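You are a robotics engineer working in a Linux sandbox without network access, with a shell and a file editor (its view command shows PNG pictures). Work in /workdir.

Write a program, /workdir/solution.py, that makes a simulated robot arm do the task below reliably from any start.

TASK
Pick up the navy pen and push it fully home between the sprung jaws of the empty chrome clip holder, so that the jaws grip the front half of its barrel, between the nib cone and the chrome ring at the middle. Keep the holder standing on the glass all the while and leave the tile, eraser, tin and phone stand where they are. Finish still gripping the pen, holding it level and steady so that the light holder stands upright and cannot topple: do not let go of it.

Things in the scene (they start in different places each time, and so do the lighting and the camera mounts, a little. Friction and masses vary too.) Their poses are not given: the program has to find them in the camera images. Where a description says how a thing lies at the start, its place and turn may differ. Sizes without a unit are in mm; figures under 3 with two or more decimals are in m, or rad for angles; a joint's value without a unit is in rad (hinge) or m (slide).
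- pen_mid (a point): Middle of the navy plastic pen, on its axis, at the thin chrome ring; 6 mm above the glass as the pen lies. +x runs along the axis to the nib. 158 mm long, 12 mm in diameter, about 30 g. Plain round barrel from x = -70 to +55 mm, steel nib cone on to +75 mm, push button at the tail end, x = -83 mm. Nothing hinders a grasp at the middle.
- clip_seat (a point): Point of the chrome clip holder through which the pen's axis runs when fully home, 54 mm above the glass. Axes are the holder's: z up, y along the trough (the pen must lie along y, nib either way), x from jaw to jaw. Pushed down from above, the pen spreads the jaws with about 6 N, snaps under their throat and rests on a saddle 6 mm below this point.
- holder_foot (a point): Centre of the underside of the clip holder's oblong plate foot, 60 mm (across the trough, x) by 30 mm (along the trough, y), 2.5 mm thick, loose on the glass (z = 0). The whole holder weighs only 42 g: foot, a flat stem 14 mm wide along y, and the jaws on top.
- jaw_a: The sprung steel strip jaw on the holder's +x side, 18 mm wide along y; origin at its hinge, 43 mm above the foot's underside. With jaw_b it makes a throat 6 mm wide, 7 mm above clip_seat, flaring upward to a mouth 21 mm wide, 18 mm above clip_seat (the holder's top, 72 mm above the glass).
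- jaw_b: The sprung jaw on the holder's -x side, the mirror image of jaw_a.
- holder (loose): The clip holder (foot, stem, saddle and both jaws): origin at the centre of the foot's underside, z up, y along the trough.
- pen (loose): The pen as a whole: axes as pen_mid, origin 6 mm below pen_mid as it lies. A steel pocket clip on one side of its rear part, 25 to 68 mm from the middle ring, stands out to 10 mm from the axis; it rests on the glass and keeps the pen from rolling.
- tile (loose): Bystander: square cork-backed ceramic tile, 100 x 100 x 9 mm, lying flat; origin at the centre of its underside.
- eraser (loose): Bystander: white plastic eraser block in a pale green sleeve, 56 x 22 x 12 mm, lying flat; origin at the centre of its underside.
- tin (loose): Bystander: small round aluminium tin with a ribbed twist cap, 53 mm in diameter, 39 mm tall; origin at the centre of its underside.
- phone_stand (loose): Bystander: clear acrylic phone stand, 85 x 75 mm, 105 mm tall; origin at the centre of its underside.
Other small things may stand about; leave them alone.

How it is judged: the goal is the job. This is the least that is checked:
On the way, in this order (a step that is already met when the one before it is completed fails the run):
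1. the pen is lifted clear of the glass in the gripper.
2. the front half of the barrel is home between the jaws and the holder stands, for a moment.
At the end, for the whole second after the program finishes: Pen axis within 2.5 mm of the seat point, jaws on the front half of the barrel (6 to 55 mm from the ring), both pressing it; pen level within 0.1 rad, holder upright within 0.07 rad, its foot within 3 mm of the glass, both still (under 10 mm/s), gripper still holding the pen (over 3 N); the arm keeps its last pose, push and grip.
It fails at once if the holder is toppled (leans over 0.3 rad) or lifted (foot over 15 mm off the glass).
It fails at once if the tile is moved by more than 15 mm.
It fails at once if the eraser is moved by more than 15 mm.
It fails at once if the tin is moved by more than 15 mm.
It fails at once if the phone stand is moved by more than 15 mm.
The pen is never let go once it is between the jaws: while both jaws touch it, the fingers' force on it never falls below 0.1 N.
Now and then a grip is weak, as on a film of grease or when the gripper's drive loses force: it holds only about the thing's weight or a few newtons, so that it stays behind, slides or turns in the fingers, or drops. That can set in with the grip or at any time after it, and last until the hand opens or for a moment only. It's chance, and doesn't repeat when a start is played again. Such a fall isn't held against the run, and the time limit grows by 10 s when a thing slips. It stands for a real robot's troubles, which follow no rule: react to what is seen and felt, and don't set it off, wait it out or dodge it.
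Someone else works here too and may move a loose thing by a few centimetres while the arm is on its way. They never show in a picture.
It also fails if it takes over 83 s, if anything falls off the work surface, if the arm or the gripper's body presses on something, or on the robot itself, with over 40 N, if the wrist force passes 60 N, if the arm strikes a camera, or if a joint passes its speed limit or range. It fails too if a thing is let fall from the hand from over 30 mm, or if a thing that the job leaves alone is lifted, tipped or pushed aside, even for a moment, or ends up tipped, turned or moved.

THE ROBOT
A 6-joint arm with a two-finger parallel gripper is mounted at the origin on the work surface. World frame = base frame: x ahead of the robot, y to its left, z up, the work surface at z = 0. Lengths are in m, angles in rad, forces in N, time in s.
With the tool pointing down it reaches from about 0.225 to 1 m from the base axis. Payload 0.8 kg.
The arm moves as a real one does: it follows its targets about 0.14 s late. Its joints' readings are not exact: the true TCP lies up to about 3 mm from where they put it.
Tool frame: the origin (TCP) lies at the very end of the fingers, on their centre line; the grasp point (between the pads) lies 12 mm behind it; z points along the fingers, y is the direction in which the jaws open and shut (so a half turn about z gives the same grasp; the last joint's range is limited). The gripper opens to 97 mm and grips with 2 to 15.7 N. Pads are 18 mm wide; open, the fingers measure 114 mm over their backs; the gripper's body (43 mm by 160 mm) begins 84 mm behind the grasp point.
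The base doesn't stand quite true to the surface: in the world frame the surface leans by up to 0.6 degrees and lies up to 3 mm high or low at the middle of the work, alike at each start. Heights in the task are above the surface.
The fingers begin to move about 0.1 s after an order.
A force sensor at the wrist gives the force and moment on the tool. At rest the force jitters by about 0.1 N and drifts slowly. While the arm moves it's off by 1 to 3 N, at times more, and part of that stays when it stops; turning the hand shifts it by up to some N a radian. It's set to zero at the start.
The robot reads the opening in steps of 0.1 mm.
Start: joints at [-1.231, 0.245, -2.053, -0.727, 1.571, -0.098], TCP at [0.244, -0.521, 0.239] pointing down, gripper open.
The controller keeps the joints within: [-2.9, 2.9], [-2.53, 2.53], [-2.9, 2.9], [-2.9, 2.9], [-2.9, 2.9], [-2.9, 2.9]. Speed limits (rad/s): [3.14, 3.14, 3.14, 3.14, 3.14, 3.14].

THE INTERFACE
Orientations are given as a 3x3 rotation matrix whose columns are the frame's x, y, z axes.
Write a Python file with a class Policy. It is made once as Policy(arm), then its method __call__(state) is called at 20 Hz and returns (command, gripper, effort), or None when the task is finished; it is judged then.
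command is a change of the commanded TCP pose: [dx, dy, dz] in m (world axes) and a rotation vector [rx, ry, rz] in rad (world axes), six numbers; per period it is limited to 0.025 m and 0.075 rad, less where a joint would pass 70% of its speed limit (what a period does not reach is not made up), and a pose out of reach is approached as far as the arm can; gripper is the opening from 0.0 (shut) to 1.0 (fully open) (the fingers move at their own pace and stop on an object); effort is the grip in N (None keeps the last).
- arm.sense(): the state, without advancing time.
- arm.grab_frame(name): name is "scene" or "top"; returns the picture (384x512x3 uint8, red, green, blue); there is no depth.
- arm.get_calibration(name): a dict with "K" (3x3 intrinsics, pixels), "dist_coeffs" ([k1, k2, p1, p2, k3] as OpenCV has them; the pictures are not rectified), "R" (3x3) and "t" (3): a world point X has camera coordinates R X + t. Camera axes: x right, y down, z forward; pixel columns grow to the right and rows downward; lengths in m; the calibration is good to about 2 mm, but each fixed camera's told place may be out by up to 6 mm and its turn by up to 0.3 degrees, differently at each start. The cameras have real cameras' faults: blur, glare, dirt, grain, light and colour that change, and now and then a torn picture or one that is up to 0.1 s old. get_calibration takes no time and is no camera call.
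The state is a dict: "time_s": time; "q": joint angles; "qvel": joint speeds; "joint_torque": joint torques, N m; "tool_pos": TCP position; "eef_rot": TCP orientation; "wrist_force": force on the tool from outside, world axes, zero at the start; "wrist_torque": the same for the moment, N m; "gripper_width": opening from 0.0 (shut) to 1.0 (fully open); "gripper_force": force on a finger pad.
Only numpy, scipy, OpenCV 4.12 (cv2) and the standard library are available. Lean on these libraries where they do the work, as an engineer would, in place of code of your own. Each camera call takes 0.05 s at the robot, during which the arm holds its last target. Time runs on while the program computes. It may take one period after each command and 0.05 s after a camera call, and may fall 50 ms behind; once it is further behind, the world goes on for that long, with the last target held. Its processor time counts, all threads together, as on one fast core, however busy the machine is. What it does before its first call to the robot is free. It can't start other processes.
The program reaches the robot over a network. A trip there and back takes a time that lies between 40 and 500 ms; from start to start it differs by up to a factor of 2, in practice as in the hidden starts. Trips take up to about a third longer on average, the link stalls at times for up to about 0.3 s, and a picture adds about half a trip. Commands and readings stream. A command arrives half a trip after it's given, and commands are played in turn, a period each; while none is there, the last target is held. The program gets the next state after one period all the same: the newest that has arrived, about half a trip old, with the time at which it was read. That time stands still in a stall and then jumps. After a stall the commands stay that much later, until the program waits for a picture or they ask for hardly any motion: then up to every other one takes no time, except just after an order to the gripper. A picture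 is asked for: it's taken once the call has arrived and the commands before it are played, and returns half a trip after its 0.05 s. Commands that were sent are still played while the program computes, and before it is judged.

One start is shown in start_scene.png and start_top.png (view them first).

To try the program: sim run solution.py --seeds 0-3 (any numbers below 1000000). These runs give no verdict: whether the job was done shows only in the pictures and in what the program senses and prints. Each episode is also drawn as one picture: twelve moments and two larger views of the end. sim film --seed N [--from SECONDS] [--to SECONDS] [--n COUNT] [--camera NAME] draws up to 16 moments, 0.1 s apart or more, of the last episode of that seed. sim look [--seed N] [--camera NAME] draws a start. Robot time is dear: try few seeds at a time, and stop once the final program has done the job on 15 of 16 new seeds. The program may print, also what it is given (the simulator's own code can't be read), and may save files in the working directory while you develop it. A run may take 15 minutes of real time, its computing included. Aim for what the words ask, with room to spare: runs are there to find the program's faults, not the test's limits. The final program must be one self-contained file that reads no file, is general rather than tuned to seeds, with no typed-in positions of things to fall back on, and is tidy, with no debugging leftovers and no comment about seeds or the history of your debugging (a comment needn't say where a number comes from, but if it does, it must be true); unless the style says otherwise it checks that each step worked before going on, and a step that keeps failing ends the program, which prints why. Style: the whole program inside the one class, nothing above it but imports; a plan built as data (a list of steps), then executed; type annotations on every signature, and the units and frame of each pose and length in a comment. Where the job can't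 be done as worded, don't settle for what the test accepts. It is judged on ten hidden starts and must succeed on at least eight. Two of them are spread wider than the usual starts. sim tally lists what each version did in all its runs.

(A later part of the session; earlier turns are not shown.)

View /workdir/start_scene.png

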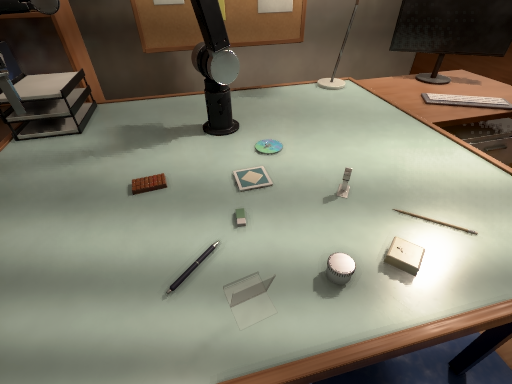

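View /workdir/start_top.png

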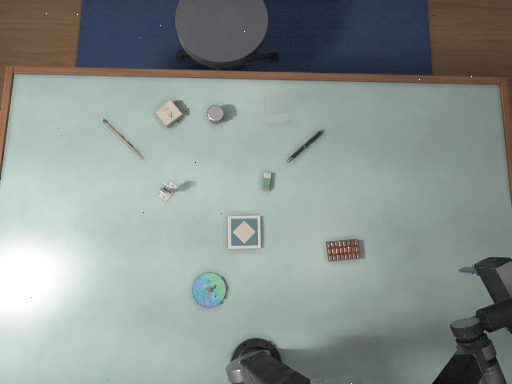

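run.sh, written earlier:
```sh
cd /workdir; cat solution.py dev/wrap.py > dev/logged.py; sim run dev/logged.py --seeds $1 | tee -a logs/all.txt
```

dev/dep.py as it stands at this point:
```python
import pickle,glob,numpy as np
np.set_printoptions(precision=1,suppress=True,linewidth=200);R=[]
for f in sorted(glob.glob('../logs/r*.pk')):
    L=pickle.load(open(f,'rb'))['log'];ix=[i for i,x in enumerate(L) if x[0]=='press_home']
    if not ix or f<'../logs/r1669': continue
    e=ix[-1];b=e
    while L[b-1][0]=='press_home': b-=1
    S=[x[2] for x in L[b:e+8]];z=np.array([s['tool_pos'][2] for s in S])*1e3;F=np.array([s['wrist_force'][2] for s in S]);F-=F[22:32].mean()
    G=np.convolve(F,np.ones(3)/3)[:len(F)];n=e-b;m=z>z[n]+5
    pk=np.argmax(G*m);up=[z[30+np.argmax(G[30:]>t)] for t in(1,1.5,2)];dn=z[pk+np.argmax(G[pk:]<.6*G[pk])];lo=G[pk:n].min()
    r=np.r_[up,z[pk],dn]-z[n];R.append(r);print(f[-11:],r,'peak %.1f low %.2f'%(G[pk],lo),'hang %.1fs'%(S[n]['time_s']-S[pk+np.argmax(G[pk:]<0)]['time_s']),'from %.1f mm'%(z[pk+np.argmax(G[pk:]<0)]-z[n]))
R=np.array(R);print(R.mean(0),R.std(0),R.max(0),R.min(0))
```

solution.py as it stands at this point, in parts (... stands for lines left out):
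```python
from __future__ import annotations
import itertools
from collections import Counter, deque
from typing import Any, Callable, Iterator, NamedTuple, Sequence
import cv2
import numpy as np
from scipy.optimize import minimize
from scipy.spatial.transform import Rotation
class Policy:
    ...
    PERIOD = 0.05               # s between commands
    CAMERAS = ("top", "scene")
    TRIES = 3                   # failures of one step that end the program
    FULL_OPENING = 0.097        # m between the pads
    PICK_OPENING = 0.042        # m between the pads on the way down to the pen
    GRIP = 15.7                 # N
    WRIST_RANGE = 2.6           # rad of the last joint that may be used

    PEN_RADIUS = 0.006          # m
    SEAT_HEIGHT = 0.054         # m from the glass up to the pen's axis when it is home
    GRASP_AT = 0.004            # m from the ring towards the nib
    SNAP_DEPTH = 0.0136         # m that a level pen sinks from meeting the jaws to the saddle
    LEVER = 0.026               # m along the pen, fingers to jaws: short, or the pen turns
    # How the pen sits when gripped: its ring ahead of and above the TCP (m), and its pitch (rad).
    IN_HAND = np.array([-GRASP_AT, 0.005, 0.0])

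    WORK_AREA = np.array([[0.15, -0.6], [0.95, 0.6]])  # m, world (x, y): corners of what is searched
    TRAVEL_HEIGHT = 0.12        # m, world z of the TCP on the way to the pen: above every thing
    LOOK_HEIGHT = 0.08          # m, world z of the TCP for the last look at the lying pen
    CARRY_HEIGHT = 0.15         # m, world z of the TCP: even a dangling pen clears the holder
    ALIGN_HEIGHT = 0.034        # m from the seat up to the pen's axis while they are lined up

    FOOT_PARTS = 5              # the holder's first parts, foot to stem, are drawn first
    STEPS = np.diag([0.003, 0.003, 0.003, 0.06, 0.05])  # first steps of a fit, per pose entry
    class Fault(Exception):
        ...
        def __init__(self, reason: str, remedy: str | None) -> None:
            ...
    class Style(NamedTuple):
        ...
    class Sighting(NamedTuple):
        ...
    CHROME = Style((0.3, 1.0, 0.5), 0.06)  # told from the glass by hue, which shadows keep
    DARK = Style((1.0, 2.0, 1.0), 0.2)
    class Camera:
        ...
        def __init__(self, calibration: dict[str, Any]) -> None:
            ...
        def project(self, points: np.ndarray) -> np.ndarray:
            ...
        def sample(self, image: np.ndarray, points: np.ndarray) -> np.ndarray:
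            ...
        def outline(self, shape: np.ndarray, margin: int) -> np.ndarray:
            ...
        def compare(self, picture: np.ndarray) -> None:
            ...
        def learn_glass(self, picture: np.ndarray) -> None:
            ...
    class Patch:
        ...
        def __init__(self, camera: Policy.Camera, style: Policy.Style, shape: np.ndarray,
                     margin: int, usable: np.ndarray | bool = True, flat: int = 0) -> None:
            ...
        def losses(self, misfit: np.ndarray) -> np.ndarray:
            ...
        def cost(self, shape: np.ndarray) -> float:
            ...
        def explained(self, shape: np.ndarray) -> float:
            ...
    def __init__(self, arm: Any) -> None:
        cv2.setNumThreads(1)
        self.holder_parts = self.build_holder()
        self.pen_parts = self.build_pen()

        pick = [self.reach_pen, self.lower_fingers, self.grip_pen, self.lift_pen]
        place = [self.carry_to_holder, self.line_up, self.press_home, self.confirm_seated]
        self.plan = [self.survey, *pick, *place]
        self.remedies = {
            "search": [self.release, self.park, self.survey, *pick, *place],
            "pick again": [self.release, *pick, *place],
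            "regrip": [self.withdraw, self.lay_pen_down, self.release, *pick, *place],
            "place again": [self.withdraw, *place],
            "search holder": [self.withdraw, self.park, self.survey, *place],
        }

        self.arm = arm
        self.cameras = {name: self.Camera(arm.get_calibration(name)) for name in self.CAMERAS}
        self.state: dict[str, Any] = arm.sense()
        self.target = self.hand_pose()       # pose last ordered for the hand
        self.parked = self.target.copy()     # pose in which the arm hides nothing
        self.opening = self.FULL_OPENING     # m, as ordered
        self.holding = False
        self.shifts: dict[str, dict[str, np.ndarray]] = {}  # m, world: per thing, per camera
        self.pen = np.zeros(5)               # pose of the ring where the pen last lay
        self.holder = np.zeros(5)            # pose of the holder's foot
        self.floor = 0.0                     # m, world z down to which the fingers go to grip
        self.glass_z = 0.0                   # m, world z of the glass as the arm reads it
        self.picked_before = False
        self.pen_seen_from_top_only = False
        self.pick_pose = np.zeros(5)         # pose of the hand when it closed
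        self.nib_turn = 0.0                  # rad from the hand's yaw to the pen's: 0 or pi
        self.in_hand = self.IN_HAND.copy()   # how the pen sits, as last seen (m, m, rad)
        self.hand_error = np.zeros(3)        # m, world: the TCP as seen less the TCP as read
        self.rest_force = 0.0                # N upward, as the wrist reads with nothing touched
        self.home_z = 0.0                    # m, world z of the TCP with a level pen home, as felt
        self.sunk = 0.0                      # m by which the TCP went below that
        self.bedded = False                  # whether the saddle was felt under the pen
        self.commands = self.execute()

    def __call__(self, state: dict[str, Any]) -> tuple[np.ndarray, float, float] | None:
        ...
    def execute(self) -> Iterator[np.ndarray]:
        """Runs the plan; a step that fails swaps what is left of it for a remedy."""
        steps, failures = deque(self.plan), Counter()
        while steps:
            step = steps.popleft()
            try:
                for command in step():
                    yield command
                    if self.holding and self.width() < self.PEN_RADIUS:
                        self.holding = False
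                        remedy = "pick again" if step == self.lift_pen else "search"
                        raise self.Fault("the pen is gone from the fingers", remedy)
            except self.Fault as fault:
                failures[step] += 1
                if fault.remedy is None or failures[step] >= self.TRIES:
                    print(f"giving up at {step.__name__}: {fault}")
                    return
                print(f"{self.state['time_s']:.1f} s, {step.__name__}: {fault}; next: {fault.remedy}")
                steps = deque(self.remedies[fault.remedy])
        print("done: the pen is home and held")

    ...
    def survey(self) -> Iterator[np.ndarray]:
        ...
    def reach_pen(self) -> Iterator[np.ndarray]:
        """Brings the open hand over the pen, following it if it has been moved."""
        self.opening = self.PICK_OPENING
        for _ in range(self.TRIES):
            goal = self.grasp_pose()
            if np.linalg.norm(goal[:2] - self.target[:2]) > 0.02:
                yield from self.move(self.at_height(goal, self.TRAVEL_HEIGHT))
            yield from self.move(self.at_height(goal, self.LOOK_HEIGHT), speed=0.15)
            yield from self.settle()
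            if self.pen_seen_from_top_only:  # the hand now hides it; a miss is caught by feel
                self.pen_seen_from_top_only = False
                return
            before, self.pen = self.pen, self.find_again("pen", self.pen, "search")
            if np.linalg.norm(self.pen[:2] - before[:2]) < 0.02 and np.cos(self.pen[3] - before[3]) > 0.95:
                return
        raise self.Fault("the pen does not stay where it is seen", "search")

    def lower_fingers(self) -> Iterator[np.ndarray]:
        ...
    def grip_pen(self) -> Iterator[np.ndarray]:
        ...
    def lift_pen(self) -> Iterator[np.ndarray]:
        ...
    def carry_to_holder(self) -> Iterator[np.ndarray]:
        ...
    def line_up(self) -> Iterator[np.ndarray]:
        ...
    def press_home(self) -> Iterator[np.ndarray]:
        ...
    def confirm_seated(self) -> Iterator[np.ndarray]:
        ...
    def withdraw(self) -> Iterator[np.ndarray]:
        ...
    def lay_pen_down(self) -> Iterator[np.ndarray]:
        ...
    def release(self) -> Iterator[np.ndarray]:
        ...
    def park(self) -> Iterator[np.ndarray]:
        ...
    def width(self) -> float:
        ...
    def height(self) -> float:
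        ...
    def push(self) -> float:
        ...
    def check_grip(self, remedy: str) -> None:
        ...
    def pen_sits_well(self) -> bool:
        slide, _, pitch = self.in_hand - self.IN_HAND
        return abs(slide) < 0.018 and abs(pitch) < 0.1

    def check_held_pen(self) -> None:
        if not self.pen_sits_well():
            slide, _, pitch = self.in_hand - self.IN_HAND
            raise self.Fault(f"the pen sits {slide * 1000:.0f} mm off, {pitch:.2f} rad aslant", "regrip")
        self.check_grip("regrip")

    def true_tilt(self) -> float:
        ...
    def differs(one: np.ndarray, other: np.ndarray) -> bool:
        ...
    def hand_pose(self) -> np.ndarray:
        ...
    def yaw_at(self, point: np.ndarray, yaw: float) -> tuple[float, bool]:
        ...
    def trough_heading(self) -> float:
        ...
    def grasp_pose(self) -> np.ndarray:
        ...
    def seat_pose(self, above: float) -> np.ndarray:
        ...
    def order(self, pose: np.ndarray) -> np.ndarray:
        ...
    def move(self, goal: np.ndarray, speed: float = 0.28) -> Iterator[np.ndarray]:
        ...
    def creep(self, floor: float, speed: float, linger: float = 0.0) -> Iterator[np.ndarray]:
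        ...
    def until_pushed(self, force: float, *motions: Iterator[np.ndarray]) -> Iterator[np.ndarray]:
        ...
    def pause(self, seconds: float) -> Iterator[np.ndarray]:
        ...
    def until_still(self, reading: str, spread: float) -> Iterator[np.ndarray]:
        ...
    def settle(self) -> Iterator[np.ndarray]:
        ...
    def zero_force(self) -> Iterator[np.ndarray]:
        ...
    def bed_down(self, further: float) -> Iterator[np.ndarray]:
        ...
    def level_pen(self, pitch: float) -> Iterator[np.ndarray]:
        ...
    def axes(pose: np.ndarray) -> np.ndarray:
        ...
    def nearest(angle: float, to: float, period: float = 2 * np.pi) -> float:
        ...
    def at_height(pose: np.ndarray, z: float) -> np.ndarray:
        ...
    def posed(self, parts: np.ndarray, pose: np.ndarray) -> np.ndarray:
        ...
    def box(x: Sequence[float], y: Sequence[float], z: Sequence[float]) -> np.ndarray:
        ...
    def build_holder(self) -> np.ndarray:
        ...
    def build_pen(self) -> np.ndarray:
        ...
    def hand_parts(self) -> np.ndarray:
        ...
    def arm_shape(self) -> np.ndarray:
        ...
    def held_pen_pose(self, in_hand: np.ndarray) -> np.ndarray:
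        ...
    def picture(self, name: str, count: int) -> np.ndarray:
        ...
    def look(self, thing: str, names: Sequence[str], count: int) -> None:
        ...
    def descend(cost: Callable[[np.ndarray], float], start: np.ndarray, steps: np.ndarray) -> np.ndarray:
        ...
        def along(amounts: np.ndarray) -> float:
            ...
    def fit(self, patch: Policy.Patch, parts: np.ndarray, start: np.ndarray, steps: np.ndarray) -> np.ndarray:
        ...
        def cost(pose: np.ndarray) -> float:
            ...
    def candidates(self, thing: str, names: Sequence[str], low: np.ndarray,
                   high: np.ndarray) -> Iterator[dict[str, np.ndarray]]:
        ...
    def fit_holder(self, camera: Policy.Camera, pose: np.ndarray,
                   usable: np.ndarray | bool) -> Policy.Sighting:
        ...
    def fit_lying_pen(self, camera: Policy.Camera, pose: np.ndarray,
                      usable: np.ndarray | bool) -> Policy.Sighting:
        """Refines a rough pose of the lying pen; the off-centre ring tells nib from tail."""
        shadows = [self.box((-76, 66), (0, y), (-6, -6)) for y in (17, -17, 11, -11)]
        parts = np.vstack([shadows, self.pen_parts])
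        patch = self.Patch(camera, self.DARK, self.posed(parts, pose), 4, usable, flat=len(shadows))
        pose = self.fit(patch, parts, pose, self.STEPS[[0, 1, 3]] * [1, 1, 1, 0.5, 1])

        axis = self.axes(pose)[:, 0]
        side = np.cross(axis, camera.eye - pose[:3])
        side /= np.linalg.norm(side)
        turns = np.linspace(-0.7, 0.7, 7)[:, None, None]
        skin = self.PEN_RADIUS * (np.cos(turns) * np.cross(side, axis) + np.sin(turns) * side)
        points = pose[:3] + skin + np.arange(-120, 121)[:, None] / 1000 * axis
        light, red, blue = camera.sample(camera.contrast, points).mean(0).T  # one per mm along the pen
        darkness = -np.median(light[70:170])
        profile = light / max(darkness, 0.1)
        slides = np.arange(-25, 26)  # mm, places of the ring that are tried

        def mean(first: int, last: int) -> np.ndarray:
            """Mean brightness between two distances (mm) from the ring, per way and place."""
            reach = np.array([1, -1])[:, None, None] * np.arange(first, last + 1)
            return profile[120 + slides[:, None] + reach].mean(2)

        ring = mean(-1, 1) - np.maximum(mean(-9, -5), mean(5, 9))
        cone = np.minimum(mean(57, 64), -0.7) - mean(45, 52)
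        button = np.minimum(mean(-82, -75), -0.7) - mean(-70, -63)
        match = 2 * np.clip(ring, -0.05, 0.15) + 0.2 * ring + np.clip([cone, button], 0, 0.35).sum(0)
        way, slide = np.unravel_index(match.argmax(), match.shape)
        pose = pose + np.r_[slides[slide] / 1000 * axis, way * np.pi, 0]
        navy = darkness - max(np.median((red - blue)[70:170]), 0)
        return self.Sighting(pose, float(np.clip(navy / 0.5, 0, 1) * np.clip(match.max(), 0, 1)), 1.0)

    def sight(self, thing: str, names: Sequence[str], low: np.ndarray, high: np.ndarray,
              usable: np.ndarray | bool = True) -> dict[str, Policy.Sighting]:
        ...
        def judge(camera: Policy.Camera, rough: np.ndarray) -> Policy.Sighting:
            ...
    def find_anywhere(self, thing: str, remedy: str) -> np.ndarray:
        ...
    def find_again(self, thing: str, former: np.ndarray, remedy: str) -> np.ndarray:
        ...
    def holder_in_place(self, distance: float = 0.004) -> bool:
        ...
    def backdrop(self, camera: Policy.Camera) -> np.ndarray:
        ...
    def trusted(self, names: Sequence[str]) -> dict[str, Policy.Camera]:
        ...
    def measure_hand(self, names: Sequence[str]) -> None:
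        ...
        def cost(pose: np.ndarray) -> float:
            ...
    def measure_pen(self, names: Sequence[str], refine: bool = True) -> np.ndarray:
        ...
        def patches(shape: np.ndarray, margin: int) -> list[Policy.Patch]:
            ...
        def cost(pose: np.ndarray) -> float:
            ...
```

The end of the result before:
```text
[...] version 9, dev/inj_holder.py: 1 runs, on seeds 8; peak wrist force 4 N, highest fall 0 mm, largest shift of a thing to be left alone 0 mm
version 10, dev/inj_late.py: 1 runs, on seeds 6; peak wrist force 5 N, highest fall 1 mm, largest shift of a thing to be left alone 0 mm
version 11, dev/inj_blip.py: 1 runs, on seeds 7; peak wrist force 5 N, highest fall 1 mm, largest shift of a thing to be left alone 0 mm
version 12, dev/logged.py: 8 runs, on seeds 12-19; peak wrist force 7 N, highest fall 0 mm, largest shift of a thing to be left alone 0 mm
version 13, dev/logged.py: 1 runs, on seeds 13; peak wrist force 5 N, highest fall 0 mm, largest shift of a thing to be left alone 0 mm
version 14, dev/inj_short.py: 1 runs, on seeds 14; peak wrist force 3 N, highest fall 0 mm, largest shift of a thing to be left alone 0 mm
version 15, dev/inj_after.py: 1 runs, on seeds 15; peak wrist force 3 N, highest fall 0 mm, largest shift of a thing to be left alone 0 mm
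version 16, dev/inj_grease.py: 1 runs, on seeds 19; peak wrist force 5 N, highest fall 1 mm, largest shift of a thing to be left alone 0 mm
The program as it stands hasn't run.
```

```bash
cd /workdir && python3 - <<'E'
s=open('solution.py').read()
s=s.replace('''        print("done: the pen is home and held")
''','''        print(f"{self.state['time_s']:.1f} s, done: the pen is home, gripped with "
              f"{self.state['gripper_force']:.1f} N and pressed down with {self.push():.1f} N")
''')
open('solution.py','w').write(s)
E
sim run solution.py --seeds 100-103; ls -t | head
```

```text
seed 100: ran (34.23 s, 1.67 s of it while the program computed)
  peaks (forces smoothed over 0.04 s; joint_speed as a share of its limit): {'wrist_N': 2.73, 'joint_speed': 0.36}
  printed:
    32.8 s, done: the pen is home, gripped with 15.7 N and pressed down with 3.0 N
seed 101: ran (32.44 s, 1.57 s of it while the program computed)
  peaks (forces smoothed over 0.04 s; joint_speed as a share of its limit): {'wrist_N': 2.92, 'joint_speed': 0.58}
  printed:
    31.0 s, done: the pen is home, gripped with 15.7 N and pressed down with 3.2 N
seed 102: ran (73.56 s, 2.84 s of it while the program computed)
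  peaks (forces smoothed over 0.04 s; joint_speed as a share of its limit): {'wrist_N': 1.5, 'joint_speed': 0.32}; upsets: ['pen was moved 26 mm at 6.0 s']
  printed:
    25.9 s, carry_to_holder: the pen sits 35 mm off, -0.47 rad aslant; next: regrip
    47.8 s, carry_to_holder: the pen sits 33 mm off, -0.35 rad aslant; next: regrip
    giving up at carry_to_holder: the pen sits 24 mm off, -0.54 rad aslant
seed 103: ran (34.36 s, 1.27 s of it while the program computed)
  peaks (forces smoothed over 0.04 s; joint_speed as a share of its limit): {'wrist_N': 4.98, 'joint_speed': 0.32}; upsets: ['pen was moved 18 mm at 4.2 s']
  printed:
    33.0 s, done: the pen is home, gripped with 15.7 N and pressed down with 2.7 N
seed 100 drawn, picture: /workdir/pics/film_61_100.png
seed 101 drawn, picture: /workdir/pics/film_61_101.png
seed 102 drawn, picture: /workdir/pics/film_61_102.png
seed 103 drawn, picture: /workdir/pics/film_61_103.png
4 run
pics
solution.py
logs
dev
data
start_scene.png
start_top.png
```

View /workdir/pics/film_61_102.png

```bash
cd /workdir && sh dev/run.sh 102
```

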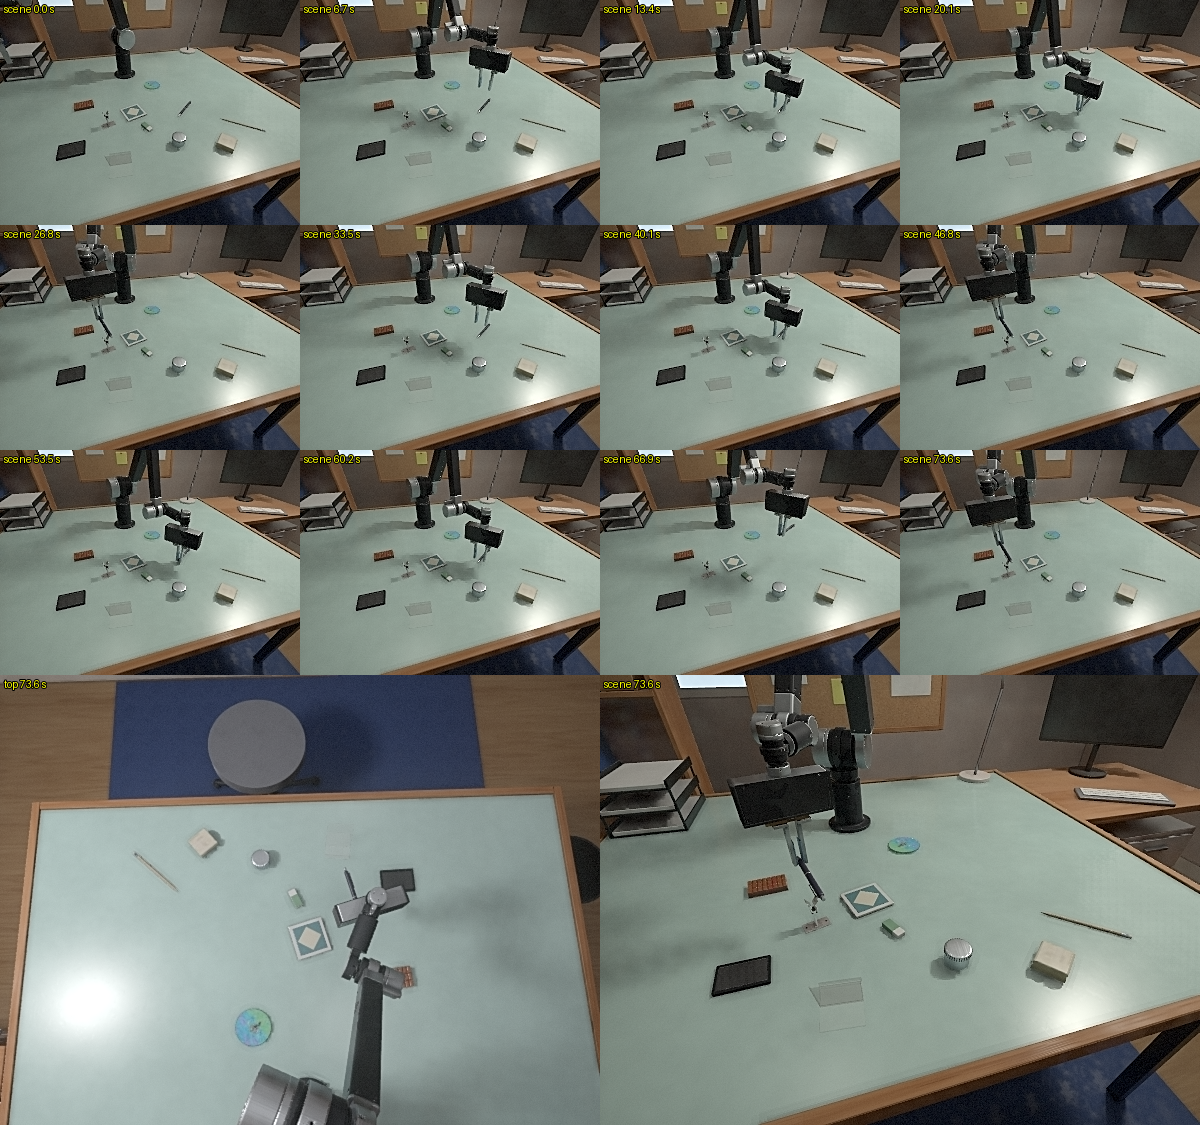

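```text
seed 102: ran (73.52 s, 2.84 s of it while the program computed)
  peaks (forces smoothed over 0.04 s; joint_speed as a share of its limit): {'wrist_N': 1.5, 'joint_speed': 0.32}; upsets: ['pen was moved 26 mm at 6.2 s']
  printed:
    log 18582741
     survey holder [ 514.1 -144.2] [5.7 6. ] 0.3 deg 0.75/0.85
     survey pen [499.5 234.8] [7.3 5.4] 0.1 deg 0.95/0.77
     again pen [ 13.2 -36.3] -180.1 0.64
     again pen [0. 0.] 0.0 0.63
     again holder [0. 0.] 0.0 0.71
     hand [ 1.4 -1.8  2.4] in [  38.2    5.  -466.7] pickz 0.8
     hand [ 0.3 -1.8  1.1] in [  36.4    5.  -449.6] pickz 0.8
    26.3 s, carry_to_holder: the pen sits 40 mm off, -0.45 rad aslant; next: regrip
     again pen [0. 0.] 0.0 0.62
     again holder [0. 0.] 0.0 0.79
     hand [-0.6 -1.5 -0.7] in [  31.8    5.  -375.1] pickz 0.8
     hand [ 1.3 -1.9  1.9] in [  38.3    5.  -270.8] pickz 0.8
    48.1 s, carry_to_holder: the pen sits 42 mm off, -0.27 rad aslant; next: regrip
     again pen [-1.9  1.4] 1.6 0.68
     again holder [0. 0.] 0.0 0.76
     hand [ 3.4 -1.4  5.2] in [  21.3    5.  -541.9] pickz 0.8
     hand [ 0.1 -1.8  0.9] in [  36.6    5.  -419.3] pickz 0.8
    giving up at carry_to_holder: the pen sits 41 mm off, -0.42 rad aslant
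    surve@0.0 reach@3.7 lower@12.5 grip_@18.5 lift_@19.8 carry@20.8 withd@26.5 lay_p@26.7 relea@32.0 reach@32.8 lower@34.6 grip_@40.4 lift_@41.7 carry@42.7 withd@48.4 lay_p@48.5 relea@53.8 reach@54.7 lower@58.1 grip_@64.1 lift_@65.4 carry@66.4
seed 102 drawn, picture: /workdir/pics/film_62_102.png
1 run
```

```bash
cd /workdir/dev && ls; ls ../logs | wc -l; ls ../data | head -30; cat t5.py; cat > v1.py <<'E'
import pickle,sys,numpy as np,cv2
sys.path.insert(0,'..')
from solution import Policy
d=pickle.load(open('../logs/r%s.pk'%sys.argv[1],'rb'))
out=[]
for tag,n,p,s in d['pics']:
    if tag not in('survey','reach_pen'):continue
    c=Policy.Camera(d['cal'][n])
    pen=s['pen'] if s['pen'].any() else d['pics'][2][3]['pen']
    print(tag,n,pen,s['state']['time_s'])
    u=c.project(pen[:3]).astype(int)
    cr=p[u[1]-35:u[1]+35,u[0]-35:u[0]+35]
    out.append(cv2.resize(cr,None,fx=5,fy=5,interpolation=cv2.INTER_CUBIC))
while len(out)%4: out.append(out[0]*0)
cv2.imwrite('../pics/p.png',np.vstack([np.hstack(out[i:i+4]) for i in range(0,len(out),4)])[...,::-1])
E
python3 v1.py 18582741
```

View /workdir/pics/p.png

```text
cap.py
chk.py
dep.py
e1.py
ed.py
ends.py
ev.py
f.py
fit.pk
g1.py
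g2.py
inj.py
inj_after.py
inj_blip.py
inj_drop.py
inj_grease.py
inj_holder.py
inj_late.py
inj_short.py
l1.py
l2.py
l3.py
lab.py
logged.py
off.py
ov.py
ov2.py
run.sh
runi.sh
show.py
ss.pk
t1.py
t2.py
t3.py
t4.py
t5.py
vis.py
wrap.py
z.py
39
c00_15080350.pk
c01_15080835.pk
c02_15080905.pk
c03_15082047.pk
c04_15097057.pk
c05_15097733.pk
c06_15098086.pk
c07_15098426.pk
c08_15103344.pk
c09_15104228.pk
c10_15104828.pk
c11_15105583.pk
c12_15110766.pk
c13_15111162.pk
c14_15111388.pk
c15_15111698.pk
c16_15116802.pk
c17_15117400.pk
c18_15117759.pk
c19_15118157.pk
import sys,time;sys.path.insert(0,'/workdir')
from lab import *
from solution import Policy
np.set_printoptions(precision=2,suppress=True,linewidth=200)
class Arm:
    def __init__(s,d): s.d=d;s.i=0
    def get_calibration(s,n): return s.d['cal'][n]
    def sense(s): return s.d['st']
    def grab_frame(s,n): s.i+=1;return s.d[n][s.i%3]
for i,(d,h,p) in enumerate(zip(D,HT,PT)):
    P=Policy(Arm(d));t=time.process_time()
    sm=sys.argv[1] if len(sys.argv)>1 else None
    for n,c in P.cameras.items():
        im=P.picture(n,3)
        if n==sm:
            yy,xx=np.mgrid[:384,:512];a=0
            for uv in(h,p):
                u=proj(d['cal'][n],back(d['cal']['top'],uv,.01)+[0,0,.01]);a=np.maximum(a,np.exp(-(np.hypot(xx-u[0],yy-u[1])/35)**4))
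            noise=im-cv2.medianBlur(im,3);bg=cv2.medianBlur(im.astype(np.uint8),41).astype(np.float32);a=a[...,None]
            sd=1.48*np.median(abs(noise[150:300,100:400]))*1.1
            im=((1-a)*im+a*(.3*cv2.GaussianBlur(im,(0,0),1.2)+.7*(.6*bg+.4*bg.mean(2,keepdims=True))+np.random.randn(384,512,3)*sd)).astype(np.float32).clip(0,255)
        c.learn_glass(im)
    for th,uv in(('holder',h),('pen',p)):
        X=back(d['cal']['top'],uv,.006);
        try: r=P.find_anywhere(th,'')
        except Exception as e: print(i,e);continue
        print(i,th,int(np.linalg.norm(r[:2]-X[:2])*1e3),list(P.shifts[th]),' '.join('%s%.2f/%.2f'%('*'*int(np.linalg.norm(v['top'].pose[:2]-X[:2])<.025),v['top'].score,v['scene'].score) for v in P.dbg),'%.1f'%((P.dbg[0]['top'].pose[3]-P.dbg[0]['scene'].pose[3])*57.3),'%.1fs'%(time.process_time()-t))
survey top [0.49582827 0.23214163 0.006      5.41459214 0.        ] 1.4
survey scene [0.49582827 0.23214163 0.006      5.41459214 0.        ] 2.9667
reach_pen scene [0.49582827 0.23214163 0.006      5.41459214 0.        ] 8.4917
reach_pen scene [0.49582827 0.23214163 0.006      5.41459214 0.        ] 10.0833
reach_pen scene [0.50907435 0.19586699 0.006      2.27201615 0.        ] 12.25
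reach_pen scene [0.50907435 0.19586699 0.006      2.27201615 0.        ] 34.4917
reach_pen scene [0.50907435 0.19586699 0.006      2.27201615 0.        ] 56.3583
reach_pen scene [0.50907435 0.19586699 0.006      2.27201615 0.        ] 57.9583
```

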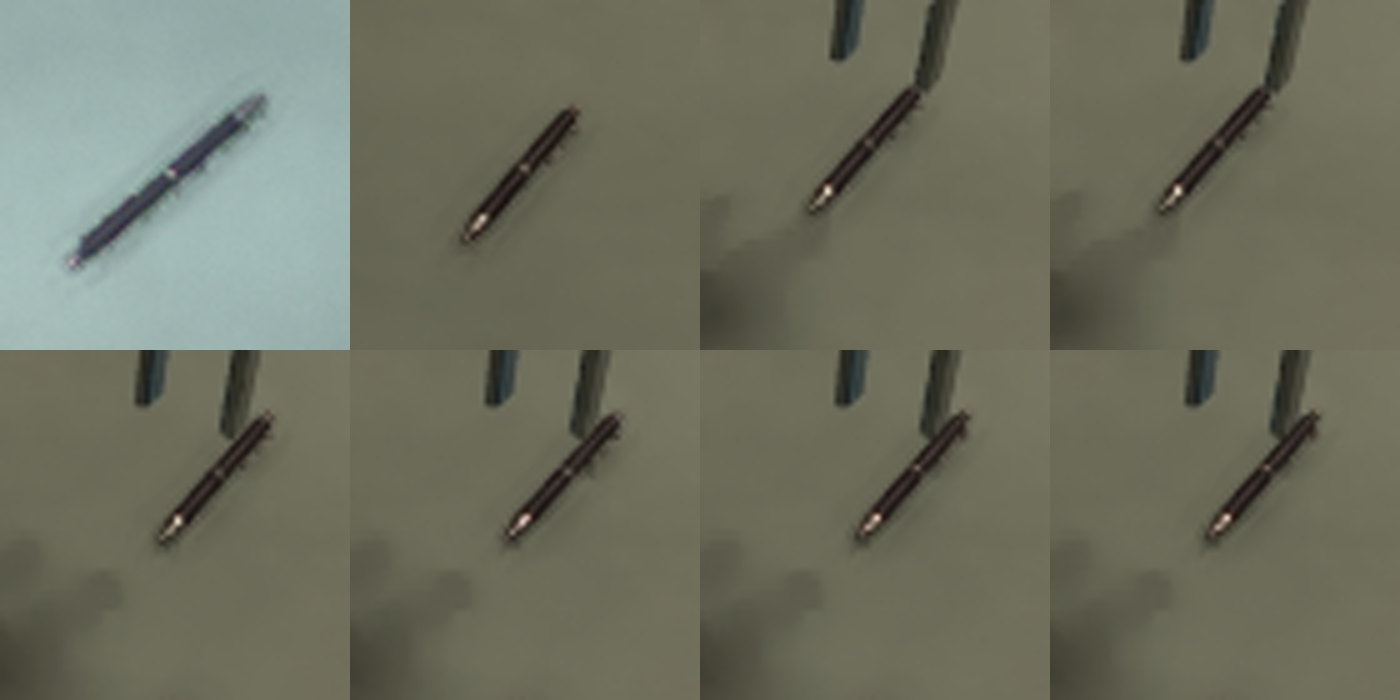

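```bash
cd /workdir/dev && cat > pa.py <<'E'
# replay every lying-pen look in the logs
import pickle,sys,glob,numpy as np,cv2,time
sys.path.insert(0,'..')
from solution import Policy
np.set_printoptions(precision=1,suppress=True,linewidth=200)
class Arm:
    def __init__(s,d): s.d=d
    def get_calibration(s,n): return s.d['cal'][n]
    def sense(s): return s.d['log'][0][2]
def looks(f):
    d=pickle.load(open(f,'rb'))
    if 'pics' not in d or not d['pics'] or not isinstance(d['pics'][0][3],dict) or 'shifts' not in d['pics'][0][3]: return
    P=Policy(Arm(d))
    for i,(tag,n,p,s) in enumerate(d['pics']):
        c=P.cameras[n];p=p.astype(np.float32)
        if tag=='survey': c.eye=c.told_eye;c.learn_glass(p)
        if tag=='reach_pen':
            for k,v in s.items(): setattr(P,k,v)
            c.eye=c.told_eye+P.shifts['pen'].get(n,0.);c.compare(p)
            yield P,c,p,i
if __name__=='__main__':
    fs=['../logs/r%s.pk'%a for a in sys.argv[1:]] or sorted(glob.glob('../logs/r*.pk'))
    out=[]
    for f in fs:
        for P,c,p,i in looks(f):
            us=~c.outline(P.arm_shape(),5);fo=P.pen
            t=time.process_time()
            r=P.sight('pen',['scene'],fo[:2]-.14,fo[:2]+.14,us)['scene']
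            print(len(out),f[-11:-3],i,(r.pose-fo)[:3]@P.axes(fo)*1e3,'%.0f'%(((r.pose-fo)[3]*57.3+90)%360-90),'%.2f'%r.score,'%.2fs'%(time.process_time()-t))
            u=c.project(r.pose[:3]).astype(int);o=u-35
            im=p.copy();im[~us]*=[.7,.7,1.2]
            cr=cv2.resize(cv2.getRectSubPix(im.clip(0,255).astype(np.uint8),(70,70),(u[0]-.5,u[1]-.5)),None,fx=3,fy=3,interpolation=cv2.INTER_CUBIC)
            for x,col in((0,(255,255,0)),(.075,(255,0,0)),(-.083,(0,255,0))):
                q=(c.project(r.pose[:3]+x*P.axes(r.pose)[:,0])-o+.5)*3-.5
                cv2.circle(cr,tuple(q.astype(int)),7,col,1)
            cv2.putText(cr,str(len(out)),(2,14),0,.5,(255,255,255));out.append(cr)
    while len(out)%8: out.append(out[0]*0)
    cv2.imwrite('../pics/p.png',np.vstack([np.hstack(out[i:i+8]) for i in range(0,len(out),8)])[...,::-1])
E
python3 pa.py | tee pa_old.txt
```

View /workdir/pics/p.png

```text
0 16287221 2 [-0.3 -0.2  0. ] 0 0.87 0.08s
1 16287357 2 [-7.3 23.8  0. ] 0 0.59 0.14s
2 16287357 3 [ 2.  -0.2  0. ] -0 0.80 0.08s
3 16287378 2 [-12.7  13.1   0. ] 1 0.88 0.08s
4 16287378 3 [0.2 0.6 0. ] 1 0.88 0.07s
5 16610440 2 [-7.7 24.1  0. ] 0 0.57 0.14s
6 16610440 3 [-6.9 24.1  0. ] -0 0.60 0.14s
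7 16610440 4 [1.6 0.1 0. ] -0 0.81 0.08s
8 16610490 2 [-0.7  0.1  0. ] 0 0.93 0.09s
9 16610528 2 [-12.4  13.2   0. ] 0 0.89 0.08s
10 16610528 3 [-12.4  13.2   0. ] 0 0.89 0.08s
11 16694913 2 [-12.1  13.4   0. ] 1 0.90 0.08s
12 16694913 3 [-12.2  13.4   0. ] 0 0.90 0.08s
13 16694913 4 [-2.2  6.   0. ] 1 0.88 0.08s
14 16694913 5 [-2.3  6.   0. ] 1 0.88 0.08s
15 16694952 2 [-7.6 24.1  0. ] 0 0.57 0.16s
16 16694952 3 [-7.  24.1  0. ] -0 0.61 0.19s
17 16694952 4 [ 1.  -0.1  0. ] -0 0.79 0.10s
18 16694998 2 [-0.9  0.1  0. ] 0 0.93 0.09s
19 16754915 2 [-0.6 -0.5  0. ] 0 0.86 0.08s
20 16755007 2 [ 0.6 -0.   0. ] -1 0.89 0.08s
21 16755047 2 [-0.6 -0.2  0. ] -0 0.87 0.08s
22 16755047 3 [-0.8  5.6  0. ] -0 0.90 0.07s
23 16755047 4 [-0.9  5.6  0. ] -0 0.90 0.08s
24 16755084 2 [ 0.4 -0.1  0. ] -0 0.98 0.10s
25 16755084 8 [-21.9   4.2   0. ] -0 0.92 0.10s
26 16755084 9 [-22.2   4.2   0. ] -0 0.95 0.10s
27 16755084 10 [ 0.9 -0.1  0. ] -0 0.96 0.09s
28 16782134 2 [  8.  -13.8   0. ] 0 1.00 0.08s
29 16782134 3 [  8.  -13.9   0. ] 0 0.99 0.08s
30 16786303 2 [21.  -2.6  0. ] -0 0.92 0.08s
31 16786303 3 [21.1 -2.6  0. ] -0 0.92 0.08s
32 16786303 4 [ 1.6 -0.3  0. ] -0 0.95 0.09s
33 16799514 2 [-0.3  0.1  0. ] 0 0.86 0.09s
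34 16810662 2 [-0.2  0.2  0. ] 0 0.77 0.08s
35 17272902 2 [ 0.6 -0.1  0. ] 0 0.97 0.10s
36 17272902 5 [ 0.7 -0.2  0. ] 0 0.87 0.12s
37 17341622 2 [-0.2 -0.4  0. ] -0 0.87 0.12s
38 17341622 6 [0.1 6.2 0. ] 0 0.87 0.09s
39 17341622 7 [0.1 6.2 0. ] 0 0.87 0.09s
40 17440007 2 [  8.9 -13.5   0. ] 1 1.00 0.08s
41 17440007 3 [  8.6 -13.6   0. ] 0 1.00 0.09s
42 17440007 4 [ 0.4 -1.1  0. ] -1 0.91 0.08s
43 17530025 2 [ 0.3 -0.1  0. ] 1 0.83 0.08s
44 17530025 8 [-0.1 -1.6  0. ] 1 0.83 0.08s
45 17630501 2 [-0.1 -0.1  0. ] -0 0.89 0.09s
46 17630501 8 [0.1 1.5 0. ] 0 0.89 0.10s
47 17971266 2 [-1.3  0.2  0. ] 1 0.65 0.09s
48 17971272 2 [ 7.  30.9  0. ] -0 0.90 0.09s
49 17971272 3 [ 7.  30.9  0. ] -0 0.91 0.11s
50 17971272 4 [0.1 0.2 0. ] 0 0.91 0.10s
51 17971272 5 [ 0.1 -0.2  0. ] -0 0.95 0.08s
52 17971292 2 [-0.5 -0.   0. ] 0 0.84 0.09s
53 17971387 2 [ 0.5 -0.6  0. ] -1 0.72 0.08s
54 18001776 2 [-14.6  12.1   0. ] 0 0.75 0.11s
55 18001776 3 [-14.6  12.1   0. ] 0 0.76 0.12s
56 18002803 2 [-0.5 -0.1  0. ] -0 0.75 0.14s
57 18002813 2 [-24.5  23.4   0. ] 0 0.92 0.12s
58 18002813 3 [-24.5  23.4   0. ] 0 0.92 0.10s
59 18002813 4 [-0.4  0.2  0. ] -1 0.93 0.10s
60 18026182 2 [0.3 0.3 0. ] -0 0.87 0.08s
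61 18204745 2 [ 6.8 30.7  0. ] -1 0.90 0.08s
62 18204745 3 [ 7.1 30.8  0. ] -0 0.91 0.09s
63 18204745 4 [-0.2  0.1  0. ] 0 0.90 0.10s
64 18244223 2 [0.3 0.  0. ] 0 0.90 0.15s
65 18244223 3 [0.7 1.7 0. ] 0 0.88 0.14s
66 18311638 2 [-0.2 -0.5  0. ] -1 0.73 0.10s
67 18375659 2 [0.3 0.2 0. ] -0 0.88 0.09s
68 18375659 6 [ 1.7 -2.7  0. ] -1 0.92 0.08s
69 18375659 7 [ 1.5 -2.6  0. ] -1 0.92 0.08s
70 18582741 2 [-23.3 -13.2   0. ] -0 0.62 0.13s
71 18582741 3 [ 36.2 -13.3   0. ] 180 0.64 0.14s
72 18582741 4 [-1.4 -1.4  0. ] 1 0.63 0.21s
73 18582741 7 [-1.7  0.3  0. ] 1 0.62 0.24s
74 18582741 10 [2.5 0.3 0. ] 2 0.66 0.18s
75 18582741 11 [2.3 0.6 0. ] 2 0.68 0.12s
```

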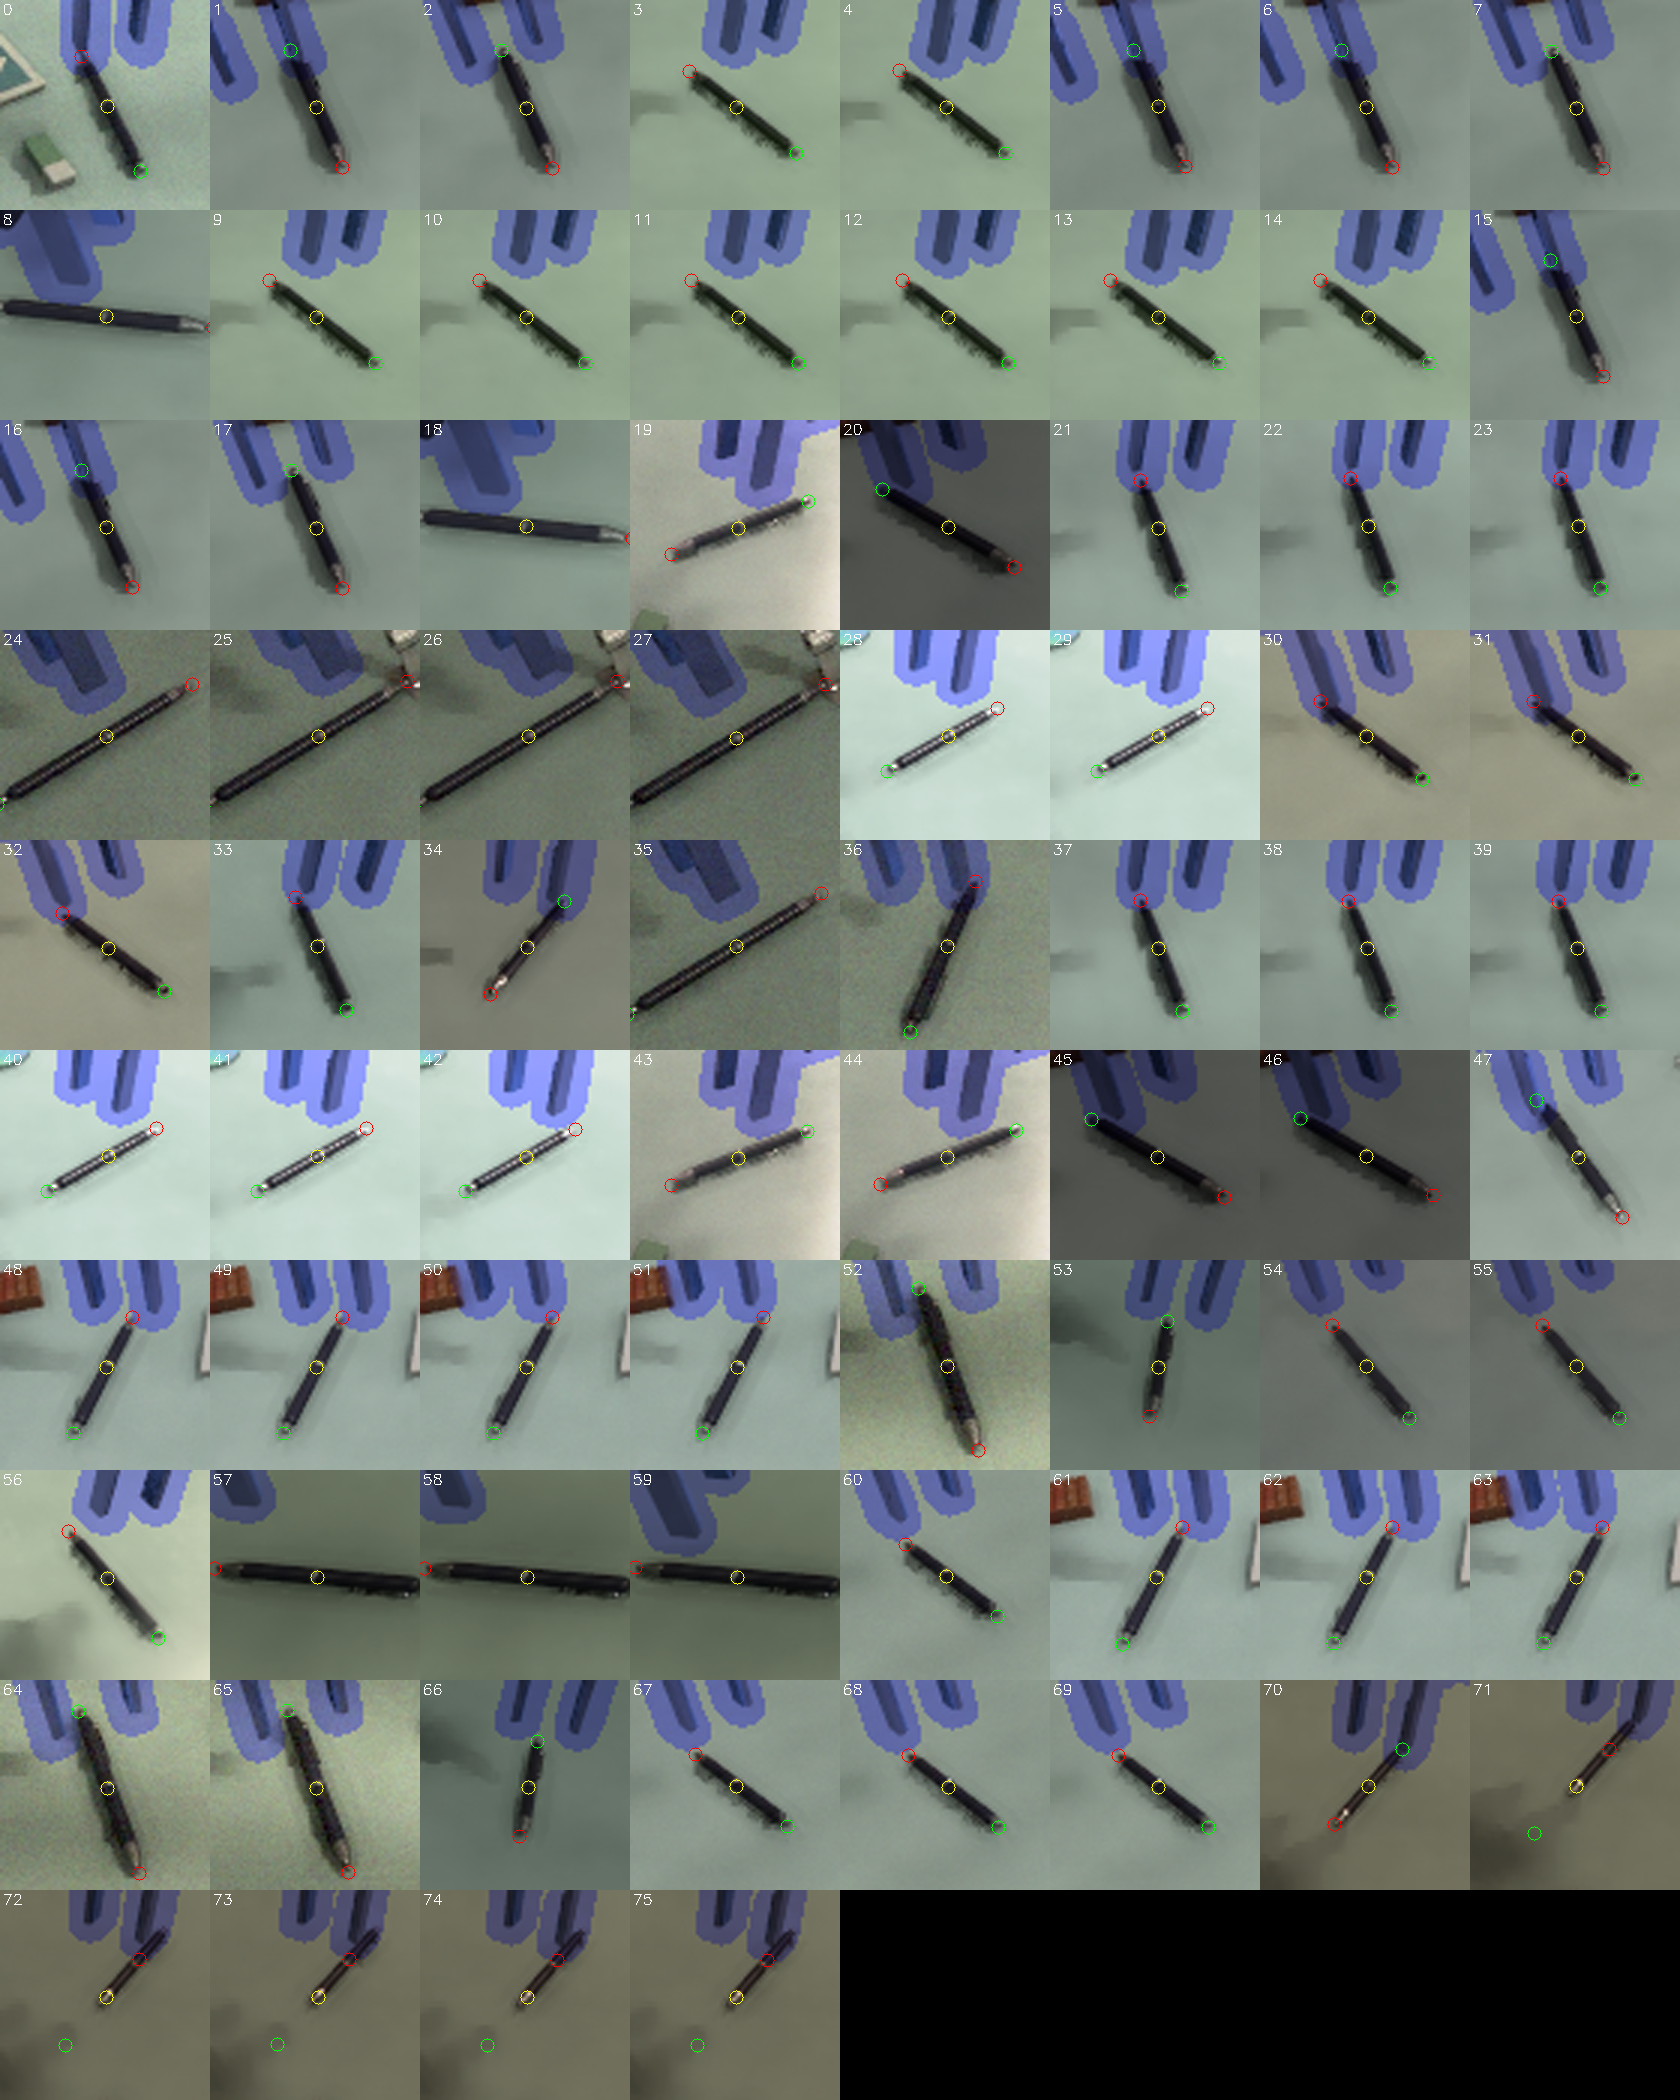

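```bash
cd /workdir/dev && cat ed.py && python3 - <<'E'
from ed import *
rep('''        match = 2 * np.clip(ring, -0.05, 0.15) + 0.2 * ring + np.clip([cone, button], 0, 0.35).sum(0)
''','''        pale = np.maximum(mean(-65, -15), mean(15, 50)) + 0.55  # a glint has no barrel on both sides
        match = (2 * np.clip(ring, -0.05, 0.15) + 0.2 * np.minimum(ring, 0.8)
                 + np.clip([cone, button], 0, 0.35).sum(0) - 2 * np.maximum(pale, 0))
''')
rep('''            if np.linalg.norm(self.pen[:2] - before[:2]) < 0.02 and np.cos(self.pen[3] - before[3]) > 0.95:
                return
''','''            agreement = np.cos(self.pen[3] - before[3])
            if agreement < 0:
                raise self.Fault("the nib seems to point the other way", "search")
            if agreement > 0.95 and np.linalg.norm(self.pen[:2] - before[:2]) < 0.02:
                return
''')
rep('''            "place again":''','''            "search and regrip": [self.withdraw, self.lay_pen_down, self.release, self.park, *self.plan],
            "place again":''')
rep('''"search": [self.release, self.park, self.survey, *pick, *place],''','''"search": [self.release, self.park, *self.plan],''')
rep('''            raise self.Fault(f"the pen sits {slide * 1000:.0f} mm off, {pitch:.2f} rad aslant", "regrip")
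''','''            remedy = "regrip" if abs(slide) < self.MAX_SLIDE else "search and regrip"
            raise self.Fault(f"the pen sits {slide * 1000:.0f} mm off, {pitch:.2f} rad aslant", remedy)
''')
rep("abs(slide) < 0.018 and","abs(slide) < self.MAX_SLIDE and")
rep('''    IN_HAND = np.array([-GRASP_AT, 0.005, 0.0])
''','''    IN_HAND = np.array([-GRASP_AT, 0.005, 0.0])
    MAX_SLIDE = 0.018           # m along the pen by which it may sit otherwise
''')
save()
E
python3 pa.py > pa_new.txt; paste <(cut -d' ' -f1-20 pa_old.txt) pa_new.txt | awk -F'\t' '{a=$1;b=$2;sub(/ [0-9.]+s$/,"",a);sub(/ [0-9.]+s$/,"",b); if(a!=b) print a"   |   "b}'
python3 - <<'E'
s=open('/workdir/dev/t5.py').read()
i=s.index("        print(i,th,int")
s=s[:i]+"        print(i,th,int(np.linalg.norm(r[:2]-X[:2])*1e3),list(P.shifts[th]),'%.0f'%(r[3]*57.3%360)) if th=='pen' else 0\n"
open('/workdir/dev/t5.py','w').write(s)
E
for m in none top scene; do python3 t5.py $m > t5_$m.txt; done; paste t5_none.txt t5_top.txt t5_scene.txt
```

```text
s=open('/workdir/solution.py').read()
def between(a,b,new):
    global s
    i=s.index(a);j=s.index(b,i);s=s[:i]+new+s[j:]
def rep(a,b):
    global s
    assert a in s,a
    s=s.replace(a,b)
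def save(): open('/workdir/solution.py','w').write(s)
71 18582741 3 [ 36.2 -13.3   0. ] 180 0.64   |   71 18582741 3 [-23. -13.   0.] 0 0.62
72 18582741 4 [-1.4 -1.4  0. ] 1 0.63   |   72 18582741 4 [57.7 -0.7  0. ] 180 0.49
73 18582741 7 [-1.7  0.3  0. ] 1 0.62   |   73 18582741 7 [59.5  2.3  0. ] 179 0.42
74 18582741 10 [2.5 0.3 0. ] 2 0.66   |   74 18582741 10 [61.1  2.6  0. ] 180 0.36
75 18582741 11 [2.3 0.6 0. ] 2 0.68   |   75 18582741 11 [60.8  2.7  0. ] 180 0.39
0 pen 11 ['top', 'scene'] 18	0 pen 15 ['scene'] 18	0 pen 7 ['top'] 18
1 pen 9 ['top', 'scene'] 67	1 pen 16 ['scene'] 67	1 pen 7 ['top'] 67
2 pen 5 ['top', 'scene'] 195	2 pen 6 ['scene'] 195	2 pen 4 ['top'] 195
3 pen 11 ['scene'] 182	3 pen 11 ['scene'] 182	3 the pen is not to be seen
4 pen 5 ['top', 'scene'] 285	4 pen 9 ['scene'] 285	4 pen 1 ['top'] 284
5 pen 7 ['top', 'scene'] 39	5 pen 9 ['scene'] 39	5 pen 6 ['top'] 40
6 pen 6 ['top', 'scene'] 171	6 pen 7 ['scene'] 170	6 pen 5 ['top'] 171
7 pen 2 ['top', 'scene'] 130	7 pen 3 ['scene'] 130	7 pen 4 ['top'] 130
8 pen 8 ['top', 'scene'] 118	8 the holder is not to be seen	8 pen 9 ['top'] 118
9 pen 5 ['top', 'scene'] 216	8 pen 13 ['scene'] 118	9 pen 3 ['top'] 216
10 pen 5 ['top', 'scene'] 169	9 pen 7 ['scene'] 216	10 pen 4 ['top'] 169
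11 pen 7 ['top', 'scene'] 316	10 pen 6 ['scene'] 169	11 pen 2 ['top'] 316
12 pen 8 ['top', 'scene'] 26	11 the holder is not to be seen	12 pen 5 ['top'] 26
13 pen 6 ['top', 'scene'] 160	11 pen 13 ['scene'] 316	13 pen 5 ['top'] 160
14 pen 5 ['top', 'scene'] 13	12 pen 12 ['scene'] 27	14 pen 4 ['top'] 13
15 pen 9 ['top', 'scene'] 326	13 pen 8 ['scene'] 159	15 pen 4 ['top'] 326
16 pen 3 ['top', 'scene'] 180	14 pen 7 ['scene'] 13	16 pen 4 ['top'] 180
17 pen 4 ['top', 'scene'] 206	15 pen 14 ['scene'] 325	17 pen 5 ['top'] 206
18 pen 5 ['top', 'scene'] 216	16 pen 10 ['scene'] 180	18 pen 2 ['top'] 216
19 pen 3 ['top', 'scene'] 251	17 pen 14 ['scene'] 206	19 pen 2 ['top'] 251
	18 pen 8 ['scene'] 216	
	19 pen 7 ['scene'] 252
```

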